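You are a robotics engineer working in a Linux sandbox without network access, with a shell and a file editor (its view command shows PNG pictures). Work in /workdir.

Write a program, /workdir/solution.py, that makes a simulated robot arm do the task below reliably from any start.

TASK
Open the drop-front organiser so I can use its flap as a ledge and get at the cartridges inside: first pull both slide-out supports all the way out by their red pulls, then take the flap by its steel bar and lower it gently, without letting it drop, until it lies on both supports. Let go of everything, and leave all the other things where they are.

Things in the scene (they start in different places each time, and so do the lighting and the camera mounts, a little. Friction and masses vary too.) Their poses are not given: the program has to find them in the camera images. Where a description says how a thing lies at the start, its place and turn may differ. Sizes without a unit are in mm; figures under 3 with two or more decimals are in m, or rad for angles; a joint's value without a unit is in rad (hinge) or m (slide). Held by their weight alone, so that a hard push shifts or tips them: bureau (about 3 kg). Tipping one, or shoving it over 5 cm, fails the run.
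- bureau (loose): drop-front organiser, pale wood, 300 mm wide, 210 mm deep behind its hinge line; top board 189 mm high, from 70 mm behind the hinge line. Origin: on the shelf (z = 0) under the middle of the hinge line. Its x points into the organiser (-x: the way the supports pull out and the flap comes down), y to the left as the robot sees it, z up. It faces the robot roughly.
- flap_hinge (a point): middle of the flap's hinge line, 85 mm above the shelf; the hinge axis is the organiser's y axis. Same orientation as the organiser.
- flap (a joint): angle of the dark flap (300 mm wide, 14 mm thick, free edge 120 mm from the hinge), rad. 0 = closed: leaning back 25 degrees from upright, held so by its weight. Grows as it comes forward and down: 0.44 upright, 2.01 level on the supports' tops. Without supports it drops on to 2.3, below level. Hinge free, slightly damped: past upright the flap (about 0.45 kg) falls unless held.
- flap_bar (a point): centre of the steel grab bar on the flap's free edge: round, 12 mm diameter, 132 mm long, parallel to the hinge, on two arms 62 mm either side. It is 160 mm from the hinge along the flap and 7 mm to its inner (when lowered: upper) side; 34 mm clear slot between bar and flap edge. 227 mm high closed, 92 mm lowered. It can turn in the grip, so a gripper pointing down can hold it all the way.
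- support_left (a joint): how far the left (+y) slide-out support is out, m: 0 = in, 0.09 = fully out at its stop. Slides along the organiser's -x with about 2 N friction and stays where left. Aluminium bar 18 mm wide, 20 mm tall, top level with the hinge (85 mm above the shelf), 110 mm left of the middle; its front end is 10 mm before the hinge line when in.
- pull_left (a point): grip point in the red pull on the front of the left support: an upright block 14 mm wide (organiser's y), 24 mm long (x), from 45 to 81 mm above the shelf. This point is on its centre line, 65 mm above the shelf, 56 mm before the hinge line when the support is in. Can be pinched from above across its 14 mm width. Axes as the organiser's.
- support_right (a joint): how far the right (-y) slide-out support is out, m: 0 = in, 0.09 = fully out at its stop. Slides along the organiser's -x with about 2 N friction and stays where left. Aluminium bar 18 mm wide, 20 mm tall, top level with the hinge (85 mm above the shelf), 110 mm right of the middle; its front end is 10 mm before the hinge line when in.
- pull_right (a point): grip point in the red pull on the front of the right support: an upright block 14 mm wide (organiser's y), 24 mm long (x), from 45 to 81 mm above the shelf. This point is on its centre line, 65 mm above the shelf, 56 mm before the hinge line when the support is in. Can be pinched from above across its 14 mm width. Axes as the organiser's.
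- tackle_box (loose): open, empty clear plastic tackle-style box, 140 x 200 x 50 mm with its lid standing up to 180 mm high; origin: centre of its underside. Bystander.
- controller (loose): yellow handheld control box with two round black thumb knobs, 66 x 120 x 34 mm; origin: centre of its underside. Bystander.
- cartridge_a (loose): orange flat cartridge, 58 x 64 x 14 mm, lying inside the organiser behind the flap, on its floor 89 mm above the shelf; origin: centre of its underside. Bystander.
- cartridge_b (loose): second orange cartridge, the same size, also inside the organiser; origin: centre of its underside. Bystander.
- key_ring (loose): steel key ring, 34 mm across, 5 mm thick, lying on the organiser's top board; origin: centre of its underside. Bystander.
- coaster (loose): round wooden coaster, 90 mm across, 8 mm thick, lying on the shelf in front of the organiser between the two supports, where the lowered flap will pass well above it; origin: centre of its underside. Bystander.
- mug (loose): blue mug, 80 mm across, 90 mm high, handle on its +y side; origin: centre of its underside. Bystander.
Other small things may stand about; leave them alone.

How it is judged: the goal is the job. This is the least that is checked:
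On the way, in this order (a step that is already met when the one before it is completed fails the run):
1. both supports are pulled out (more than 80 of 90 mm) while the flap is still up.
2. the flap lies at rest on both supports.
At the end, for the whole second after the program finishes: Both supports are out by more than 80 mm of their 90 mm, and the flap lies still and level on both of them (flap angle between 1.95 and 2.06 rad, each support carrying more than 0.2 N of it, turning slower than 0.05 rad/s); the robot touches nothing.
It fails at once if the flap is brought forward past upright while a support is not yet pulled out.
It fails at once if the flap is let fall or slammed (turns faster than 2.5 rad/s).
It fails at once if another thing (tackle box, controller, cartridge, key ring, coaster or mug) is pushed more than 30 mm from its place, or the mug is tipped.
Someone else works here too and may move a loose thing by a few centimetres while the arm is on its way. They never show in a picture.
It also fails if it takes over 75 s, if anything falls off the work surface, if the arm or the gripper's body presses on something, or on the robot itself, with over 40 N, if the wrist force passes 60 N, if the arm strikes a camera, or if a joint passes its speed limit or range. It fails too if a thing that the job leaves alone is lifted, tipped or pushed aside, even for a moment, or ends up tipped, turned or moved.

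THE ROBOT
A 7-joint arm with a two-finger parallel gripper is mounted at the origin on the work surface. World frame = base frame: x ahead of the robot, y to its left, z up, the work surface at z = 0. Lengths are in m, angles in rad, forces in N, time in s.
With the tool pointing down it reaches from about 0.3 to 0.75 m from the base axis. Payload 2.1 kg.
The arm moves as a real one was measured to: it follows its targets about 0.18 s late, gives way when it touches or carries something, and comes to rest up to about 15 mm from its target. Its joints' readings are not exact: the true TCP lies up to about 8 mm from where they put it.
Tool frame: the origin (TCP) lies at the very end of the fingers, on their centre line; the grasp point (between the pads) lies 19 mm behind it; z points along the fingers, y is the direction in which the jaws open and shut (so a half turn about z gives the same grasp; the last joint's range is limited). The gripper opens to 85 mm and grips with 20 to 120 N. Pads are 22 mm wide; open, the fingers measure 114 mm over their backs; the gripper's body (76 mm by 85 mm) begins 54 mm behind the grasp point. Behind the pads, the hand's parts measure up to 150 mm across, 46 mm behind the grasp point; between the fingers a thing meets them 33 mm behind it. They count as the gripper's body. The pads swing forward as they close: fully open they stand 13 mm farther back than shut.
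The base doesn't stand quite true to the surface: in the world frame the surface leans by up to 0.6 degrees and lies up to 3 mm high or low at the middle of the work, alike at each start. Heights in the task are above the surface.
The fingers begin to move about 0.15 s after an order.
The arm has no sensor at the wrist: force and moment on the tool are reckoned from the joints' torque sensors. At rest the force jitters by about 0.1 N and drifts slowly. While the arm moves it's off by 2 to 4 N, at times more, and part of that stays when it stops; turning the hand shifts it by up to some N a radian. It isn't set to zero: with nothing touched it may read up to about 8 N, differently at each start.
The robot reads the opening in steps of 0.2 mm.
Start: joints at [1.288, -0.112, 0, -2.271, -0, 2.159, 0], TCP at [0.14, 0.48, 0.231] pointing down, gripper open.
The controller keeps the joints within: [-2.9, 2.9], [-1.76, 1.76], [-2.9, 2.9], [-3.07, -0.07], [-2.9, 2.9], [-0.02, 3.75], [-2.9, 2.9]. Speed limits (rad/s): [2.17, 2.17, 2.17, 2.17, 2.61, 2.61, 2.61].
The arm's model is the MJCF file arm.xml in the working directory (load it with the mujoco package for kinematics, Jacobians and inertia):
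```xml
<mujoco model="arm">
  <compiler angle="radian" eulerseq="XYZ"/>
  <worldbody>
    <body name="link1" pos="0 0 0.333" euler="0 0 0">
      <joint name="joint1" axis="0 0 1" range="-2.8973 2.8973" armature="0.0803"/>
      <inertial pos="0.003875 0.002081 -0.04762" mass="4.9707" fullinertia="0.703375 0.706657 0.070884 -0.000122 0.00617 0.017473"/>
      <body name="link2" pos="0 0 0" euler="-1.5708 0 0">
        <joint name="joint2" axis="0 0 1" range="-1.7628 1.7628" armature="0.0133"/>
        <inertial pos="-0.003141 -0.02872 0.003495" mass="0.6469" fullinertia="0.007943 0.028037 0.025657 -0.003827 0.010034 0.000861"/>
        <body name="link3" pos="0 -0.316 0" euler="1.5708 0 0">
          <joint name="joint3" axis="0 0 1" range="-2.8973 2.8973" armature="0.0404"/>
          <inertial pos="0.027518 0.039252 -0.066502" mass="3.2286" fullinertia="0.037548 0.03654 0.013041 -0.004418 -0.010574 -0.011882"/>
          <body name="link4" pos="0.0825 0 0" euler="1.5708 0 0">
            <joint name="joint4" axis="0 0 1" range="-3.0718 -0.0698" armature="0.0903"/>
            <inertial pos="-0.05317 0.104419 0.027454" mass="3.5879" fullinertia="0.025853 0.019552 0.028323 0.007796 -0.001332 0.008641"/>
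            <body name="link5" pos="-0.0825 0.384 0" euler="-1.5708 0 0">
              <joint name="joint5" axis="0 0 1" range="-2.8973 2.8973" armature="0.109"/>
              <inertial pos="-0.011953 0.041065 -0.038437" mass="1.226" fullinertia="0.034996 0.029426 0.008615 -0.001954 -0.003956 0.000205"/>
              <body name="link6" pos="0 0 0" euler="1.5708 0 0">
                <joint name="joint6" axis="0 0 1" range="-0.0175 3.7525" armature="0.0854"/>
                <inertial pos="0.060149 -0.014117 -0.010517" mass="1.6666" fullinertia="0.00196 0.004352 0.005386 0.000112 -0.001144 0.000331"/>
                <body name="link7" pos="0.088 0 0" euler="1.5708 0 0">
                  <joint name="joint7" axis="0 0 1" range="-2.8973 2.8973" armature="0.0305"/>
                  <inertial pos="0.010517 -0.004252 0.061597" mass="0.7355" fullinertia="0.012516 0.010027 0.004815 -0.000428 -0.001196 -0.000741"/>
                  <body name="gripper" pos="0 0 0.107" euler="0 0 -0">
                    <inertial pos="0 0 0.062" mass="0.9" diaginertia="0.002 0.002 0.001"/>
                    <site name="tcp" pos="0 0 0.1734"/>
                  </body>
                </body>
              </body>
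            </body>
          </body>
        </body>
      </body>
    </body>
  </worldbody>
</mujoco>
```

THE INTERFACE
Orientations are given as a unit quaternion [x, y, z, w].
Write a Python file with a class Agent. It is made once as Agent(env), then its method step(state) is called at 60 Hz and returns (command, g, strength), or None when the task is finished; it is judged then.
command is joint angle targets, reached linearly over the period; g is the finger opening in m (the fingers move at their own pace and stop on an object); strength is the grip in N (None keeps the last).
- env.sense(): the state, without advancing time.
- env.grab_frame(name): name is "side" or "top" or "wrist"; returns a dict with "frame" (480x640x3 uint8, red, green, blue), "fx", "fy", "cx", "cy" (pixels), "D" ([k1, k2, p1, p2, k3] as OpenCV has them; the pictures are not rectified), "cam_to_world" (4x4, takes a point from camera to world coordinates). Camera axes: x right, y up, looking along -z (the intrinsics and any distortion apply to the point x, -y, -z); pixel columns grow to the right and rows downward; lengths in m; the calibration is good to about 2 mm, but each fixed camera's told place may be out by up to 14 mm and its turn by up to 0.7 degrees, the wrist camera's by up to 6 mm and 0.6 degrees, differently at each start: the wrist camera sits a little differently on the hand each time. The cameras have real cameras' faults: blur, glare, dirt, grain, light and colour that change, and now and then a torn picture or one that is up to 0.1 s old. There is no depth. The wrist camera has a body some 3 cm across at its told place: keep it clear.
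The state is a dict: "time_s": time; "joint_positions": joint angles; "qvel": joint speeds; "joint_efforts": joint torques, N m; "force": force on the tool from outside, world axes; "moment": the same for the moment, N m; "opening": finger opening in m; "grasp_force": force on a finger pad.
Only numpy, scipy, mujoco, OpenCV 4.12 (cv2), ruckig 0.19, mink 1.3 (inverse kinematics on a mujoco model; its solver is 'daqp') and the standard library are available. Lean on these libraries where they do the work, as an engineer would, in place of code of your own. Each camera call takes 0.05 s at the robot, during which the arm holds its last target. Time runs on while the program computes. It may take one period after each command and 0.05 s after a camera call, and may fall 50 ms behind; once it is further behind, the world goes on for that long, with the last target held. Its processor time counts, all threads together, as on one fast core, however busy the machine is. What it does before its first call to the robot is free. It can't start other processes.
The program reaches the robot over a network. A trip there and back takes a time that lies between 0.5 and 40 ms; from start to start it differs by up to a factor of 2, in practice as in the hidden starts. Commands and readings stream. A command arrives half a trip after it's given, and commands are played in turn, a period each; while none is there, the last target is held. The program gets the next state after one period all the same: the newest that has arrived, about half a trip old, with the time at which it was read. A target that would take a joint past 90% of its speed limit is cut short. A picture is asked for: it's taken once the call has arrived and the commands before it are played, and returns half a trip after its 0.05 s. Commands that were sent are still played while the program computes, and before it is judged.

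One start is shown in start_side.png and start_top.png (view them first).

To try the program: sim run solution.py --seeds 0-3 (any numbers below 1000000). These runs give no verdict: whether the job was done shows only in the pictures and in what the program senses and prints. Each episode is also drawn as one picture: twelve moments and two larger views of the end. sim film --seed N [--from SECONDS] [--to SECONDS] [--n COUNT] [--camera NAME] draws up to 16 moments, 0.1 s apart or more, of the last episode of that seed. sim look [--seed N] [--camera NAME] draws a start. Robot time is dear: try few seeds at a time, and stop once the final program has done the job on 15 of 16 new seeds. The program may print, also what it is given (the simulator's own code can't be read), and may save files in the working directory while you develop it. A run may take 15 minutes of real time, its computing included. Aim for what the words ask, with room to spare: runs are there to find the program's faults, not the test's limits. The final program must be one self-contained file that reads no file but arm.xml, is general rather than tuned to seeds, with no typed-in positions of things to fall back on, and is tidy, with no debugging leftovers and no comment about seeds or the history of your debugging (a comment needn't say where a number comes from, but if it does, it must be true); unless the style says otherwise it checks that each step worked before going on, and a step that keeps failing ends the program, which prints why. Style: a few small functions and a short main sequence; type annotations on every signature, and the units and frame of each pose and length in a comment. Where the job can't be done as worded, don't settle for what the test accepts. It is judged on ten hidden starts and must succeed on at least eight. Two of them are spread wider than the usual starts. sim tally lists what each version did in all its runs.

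View /workdir/start_side.png

View /workdir/start_top.png

```bash
cd /workdir; ls -la; sim --help; sim run --help; sim look --help; sim film --help; nproc; python -V
```

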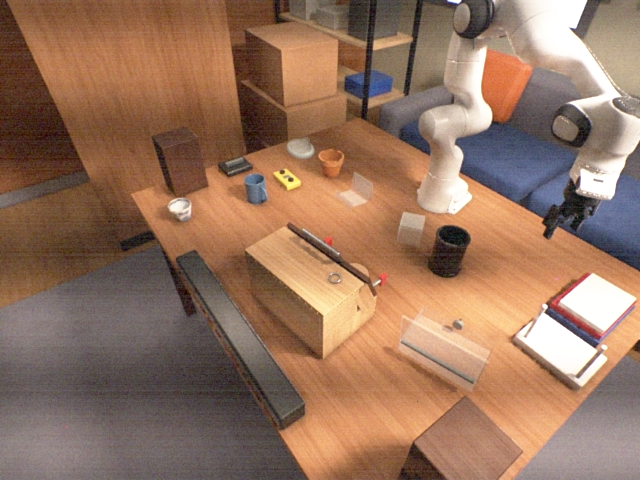

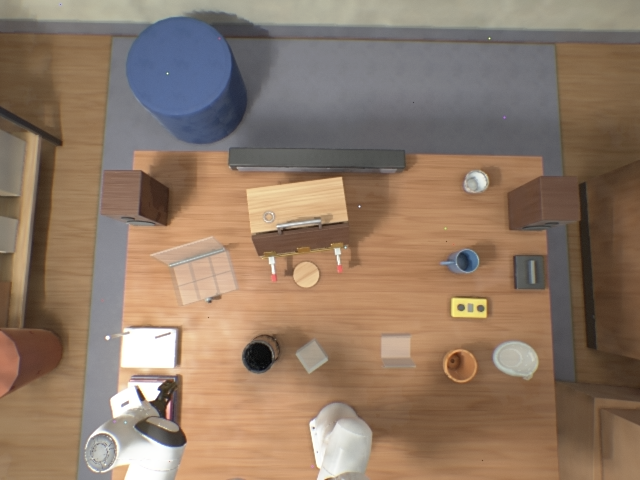

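```text
total 860
drwxr-xr-x  3 agent agent   4096 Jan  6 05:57 .
drwxr-xr-x 23 root  root    4096 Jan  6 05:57 ..
-rw-r--r--  1 agent agent   2536 Jan  1  1970 arm.xml
drwxr-xr-x  2 agent agent   4096 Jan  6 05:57 pics
-rw-r--r--  1 agent agent 510090 Jan  1  1970 start_side.png
-rw-r--r--  1 agent agent 348298 Jan  1  1970 start_top.png
usage: sim [-h] {run,look,film,tally} ...

positional arguments:
  {run,look,film,tally}

options:
  -h, --help            show this help message and exit
usage: sim run [-h] [--seeds SEEDS] [--film] program

positional arguments:
  program

options:
  -h, --help     show this help message and exit
  --seeds SEEDS
  --film
usage: sim look [-h] [--seed SEED] [--camera CAMERA]

options:
  -h, --help       show this help message and exit
  --seed SEED
  --camera CAMERA
usage: sim film [-h] [--seed SEED] [--from START] [--to STOP] [--n N]
                [--camera CAMERA]

options:
  -h, --help       show this help message and exit
  --seed SEED
  --from START
  --to STOP
  --n N
  --camera CAMERA
4
Python 3.13.15
```

```bash
cd /workdir; for s in 1 2 3 4 5 6; do sim look --seed $s --camera top; done; sim look --seed 1 --camera wrist; ls pics; sim tally
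```

```text
picture: /workdir/pics/look_1.png
picture: /workdir/pics/look_2.png
picture: /workdir/pics/look_3.png
picture: /workdir/pics/look_4.png
picture: /workdir/pics/look_5.png
picture: /workdir/pics/look_6.png
picture: /workdir/pics/look_7.png
look_1.png
look_2.png
look_3.png
look_4.png
look_5.png
look_6.png
look_7.png
no runs yet
```

```bash
cd /workdir; python -c "
import cv2,numpy as np
im=[cv2.imread(f'pics/look_{i}.png') for i in range(1,8)]
print([i.shape for i in im])
cv2.imwrite('m.png',np.vstack([np.hstack(im[0:3]),np.hstack(im[3:6])]))"
```

View /workdir/m.png

View /workdir/pics/look_7.png

```text
[(480, 640, 3), (480, 640, 3), (480, 640, 3), (480, 640, 3), (480, 640, 3), (480, 640, 3), (480, 640, 3)]
```

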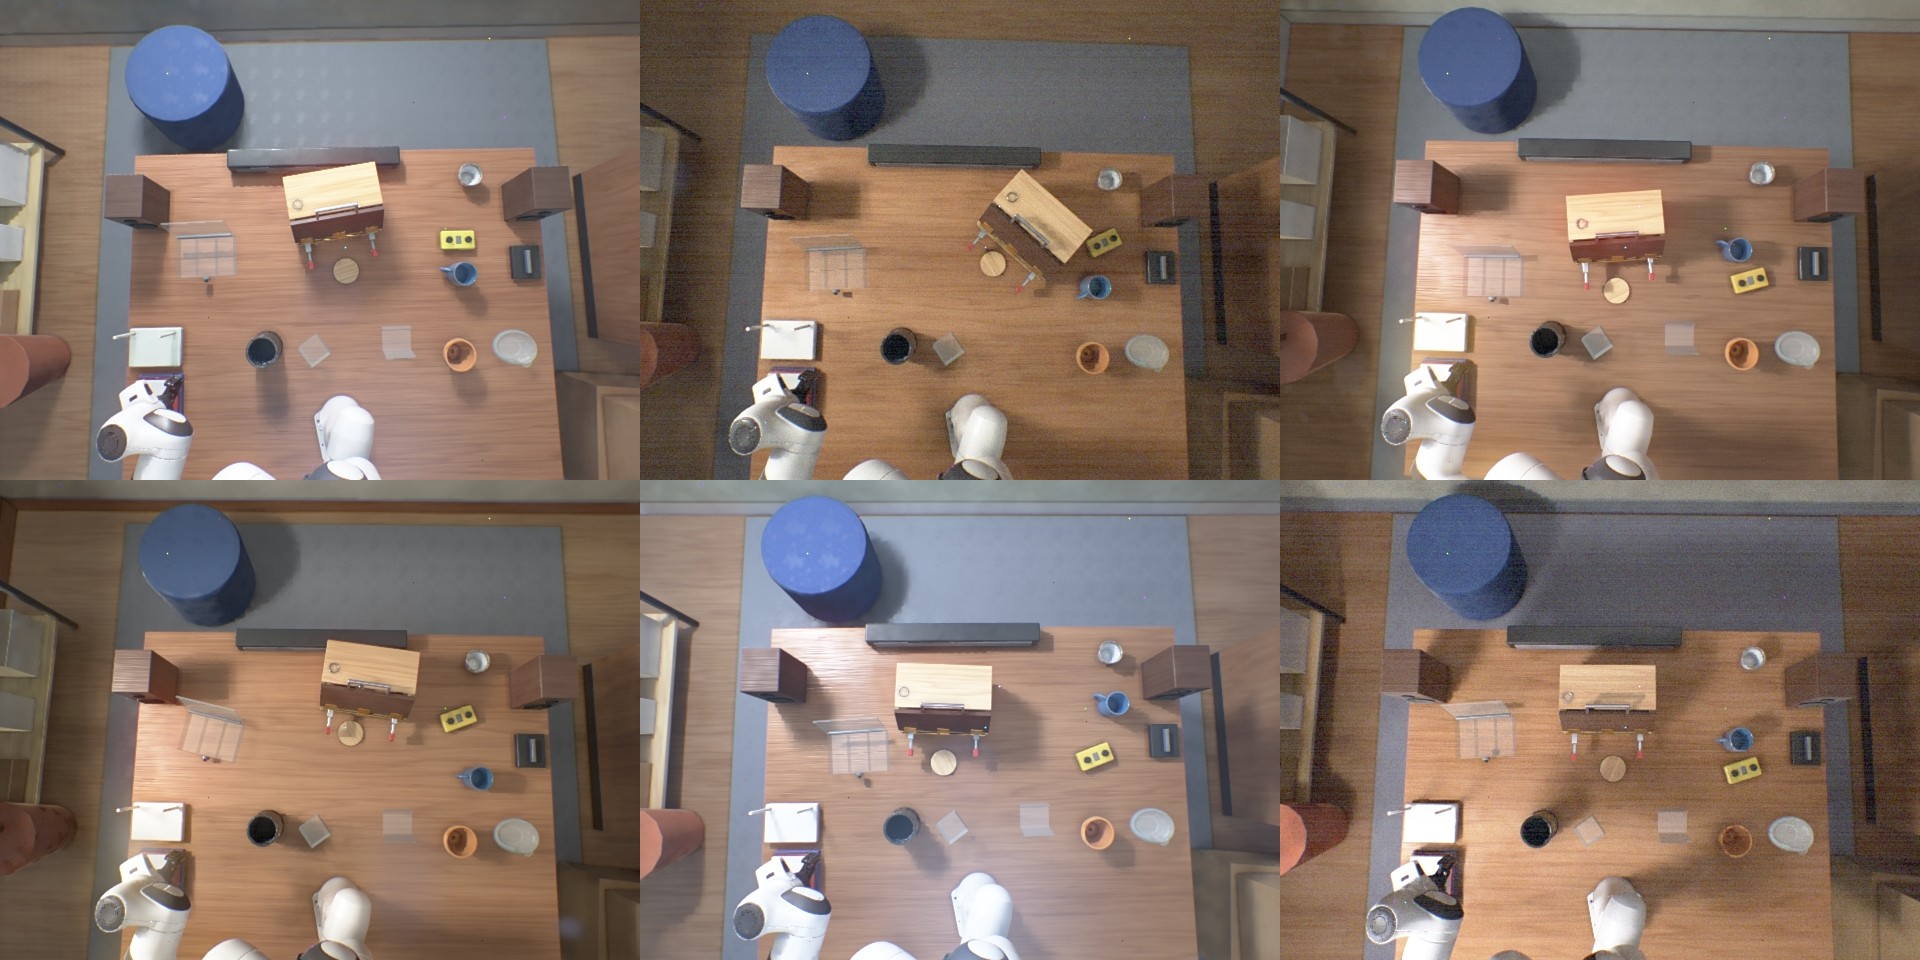

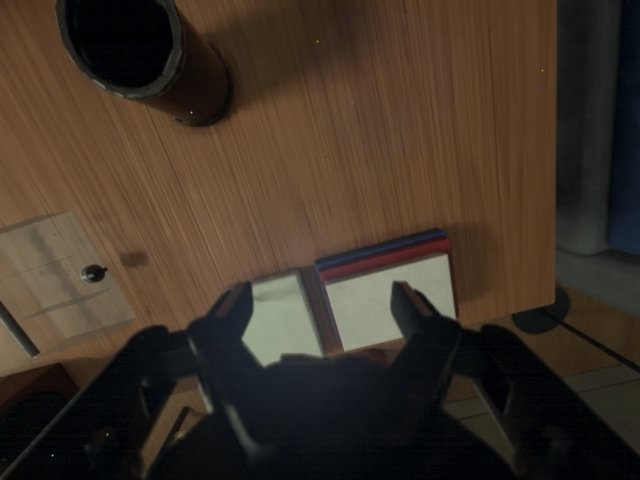

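```bash
cd /workdir; mkdir -p d; cat > probe0.py <<'E'
import numpy as np, pickle, mujoco, time
np.set_printoptions(precision=4,suppress=True)
class Agent:
    def __init__(s,env): s.env=env
    def step(s,st):
        print(st)
        fr={n:s.env.grab_frame(n) for n in('top','side','wrist')}
        m=mujoco.MjModel.from_xml_path('arm.xml');d=mujoco.MjData(m);d.qpos[:]=st['joint_positions'];mujoco.mj_kinematics(m,d)
        T=np.eye(4);T[:3,:3]=d.site_xmat[0].reshape(3,3);T[:3,3]=d.site_xpos[0]
        print(T)
        for n,f in fr.items(): print(n,{k:v for k,v in f.items() if k!='frame'})
        print(np.linalg.inv(T)@np.array(fr['wrist']['cam_to_world']))
        pickle.dump((st,fr),open(f'd/p0_{int(time.time()*1000)}.pkl','wb'))
E
sim run probe0.py --seeds 1-2; ls d pics
```

```text
seed 1: ran (1.52 s)
  peaks (forces smoothed over 0.04 s; joint_speed as a share of its limit): {'wrist_N': 0.07, 'joint_speed': 0.0}
  printed:
    {'time_s': 0.0, 'joint_positions': array([ 1.288 , -0.1125, -0.0001, -2.2701,  0.    ,  2.1592, -0.    ]), 'qvel': array([-0.002 ,  0.0001,  0.0024,  0.0025,  0.0014,  0.0014,  0.001 ]), 'joint_efforts': array([  0.6404, -26.2556,   0.6401,  23.8954,   0.5933,   3.0609,
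             0.0444]), 'force': array([-0.046 , -3.5093, -1.0991]), 'moment': array([-0.1696,  0.0445, -0.1481]), 'grasp_force': 0.0, 'opening': 0.08536200000000001}
    [[ 0.2791  0.9603  0.0004  0.1397]
     [ 0.9603 -0.2791  0.0016  0.4805]
     [ 0.0017 -0.     -1.      0.2321]
     [ 0.      0.      0.      1.    ]]
    top {'fx': 391.65, 'fy': 391.16, 'cx': 327.07, 'cy': 241.83, 'D': array([-0.0529,  0.0621,  0.0002,  0.0004, -0.021 ]), 'cam_to_world': array([[-0.0198,  0.9924, -0.1213,  0.4263],
           [-0.9998, -0.0204, -0.0037,  0.0513],
           [-0.0061,  0.1212,  0.9926,  1.3967],
           [ 0.    ,  0.    ,  0.    ,  1.    ]])}
    side {'fx': 390.11, 'fy': 389.63, 'cx': 318.37, 'cy': 241.48, 'D': array([-0.0535,  0.0622,  0.    ,  0.0009, -0.0204]), 'cam_to_world': array([[-0.7982, -0.4035,  0.4473,  1.0989],
           [ 0.6021, -0.5107,  0.6137,  0.7491],
           [-0.0192,  0.7592,  0.6506,  0.8988],
           [ 0.    ,  0.    ,  0.    ,  1.    ]])}
    wrist {'fx': 233.89522240527182, 'fy': 233.36540362438222, 'cx': 317.53887973640855, 'cy': 238.1635914332784, 'D': array([0., 0., 0., 0., 0.]), 'cam_to_world': array([[-0.96  , -0.2684, -0.0794,  0.1263],
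           [ 0.2799, -0.9207, -0.2719,  0.4097],
           [-0.0001, -0.2832,  0.9591,  0.374 ],
           [ 0.    ,  0.    ,  0.    ,  1.    ]])}
    [[ 0.0009 -0.9595 -0.2816 -0.0715]
     [-1.     -0.0008 -0.0004  0.0069]
     [ 0.0001  0.2816 -0.9595 -0.1421]
     [ 0.      0.      0.      1.    ]]
seed 2: ran (1.52 s)
  peaks (forces smoothed over 0.04 s; joint_speed as a share of its limit): {'wrist_N': 0.07, 'joint_speed': 0.0}
  printed:
    {'time_s': 0.0, 'joint_positions': array([ 1.288 , -0.1125, -0.0001, -2.27  , -0.    ,  2.1593,  0.    ]), 'qvel': array([ 0.0015,  0.001 ,  0.0013, -0.0012,  0.0011,  0.0002,  0.0002]), 'joint_efforts': array([  0.0283, -27.6829,  -0.0303,  24.1151,   0.3304,   2.752 ,
             0.0877]), 'force': array([-0.1719, -0.4387, -3.8504]), 'moment': array([ 0.1224,  0.2743, -0.0378]), 'grasp_force': 0.0, 'opening': 0.08536200000000001}
    [[ 0.2791  0.9603  0.0005  0.1397]
     [ 0.9603 -0.2791  0.0016  0.4806]
     [ 0.0017  0.     -1.      0.2321]
     [ 0.      0.      0.      1.    ]]
    top {'fx': 391.65, 'fy': 391.16, 'cx': 327.07, 'cy': 241.83, 'D': array([-0.0529,  0.0621,  0.0002,  0.0004, -0.021 ]), 'cam_to_world': array([[ 0.0132,  0.9926, -0.1207,  0.4447],
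           [-0.9996,  0.0161,  0.0234,  0.0644],
           [ 0.0252,  0.1204,  0.9924,  1.4109],
           [ 0.    ,  0.    ,  0.    ,  1.    ]])}
    side {'fx': 390.11, 'fy': 389.63, 'cx': 318.37, 'cy': 241.48, 'D': array([-0.0535,  0.0622,  0.    ,  0.0009, -0.0204]), 'cam_to_world': array([[-0.8319, -0.3709,  0.4127,  1.0974],
           [ 0.5549, -0.5551,  0.6197,  0.758 ],
           [-0.0008,  0.7445,  0.6676,  0.9219],
           [ 0.    ,  0.    ,  0.    ,  1.    ]])}
    wrist {'fx': 233.89522240527182, 'fy': 233.36540362438222, 'cx': 317.53887973640855, 'cy': 238.1635914332784, 'D': array([0., 0., 0., 0., 0.]), 'cam_to_world': array([[-0.96  , -0.2684, -0.0794,  0.1263],
           [ 0.2799, -0.9207, -0.2719,  0.4097],
           [-0.0001, -0.2832,  0.9591,  0.374 ],
           [ 0.    ,  0.    ,  0.    ,  1.    ]])}
    [[ 0.0009 -0.9595 -0.2816 -0.0715]
     [-1.     -0.0009 -0.0004  0.0069]
     [ 0.0001  0.2816 -0.9595 -0.1421]
     [ 0.      0.      0.      1.    ]]
2 run
d:
p0_1799215131805.pkl
p0_1799215131972.pkl

pics:
look_1.png
look_2.png
look_3.png
look_4.png
look_5.png
look_6.png
look_7.png
```

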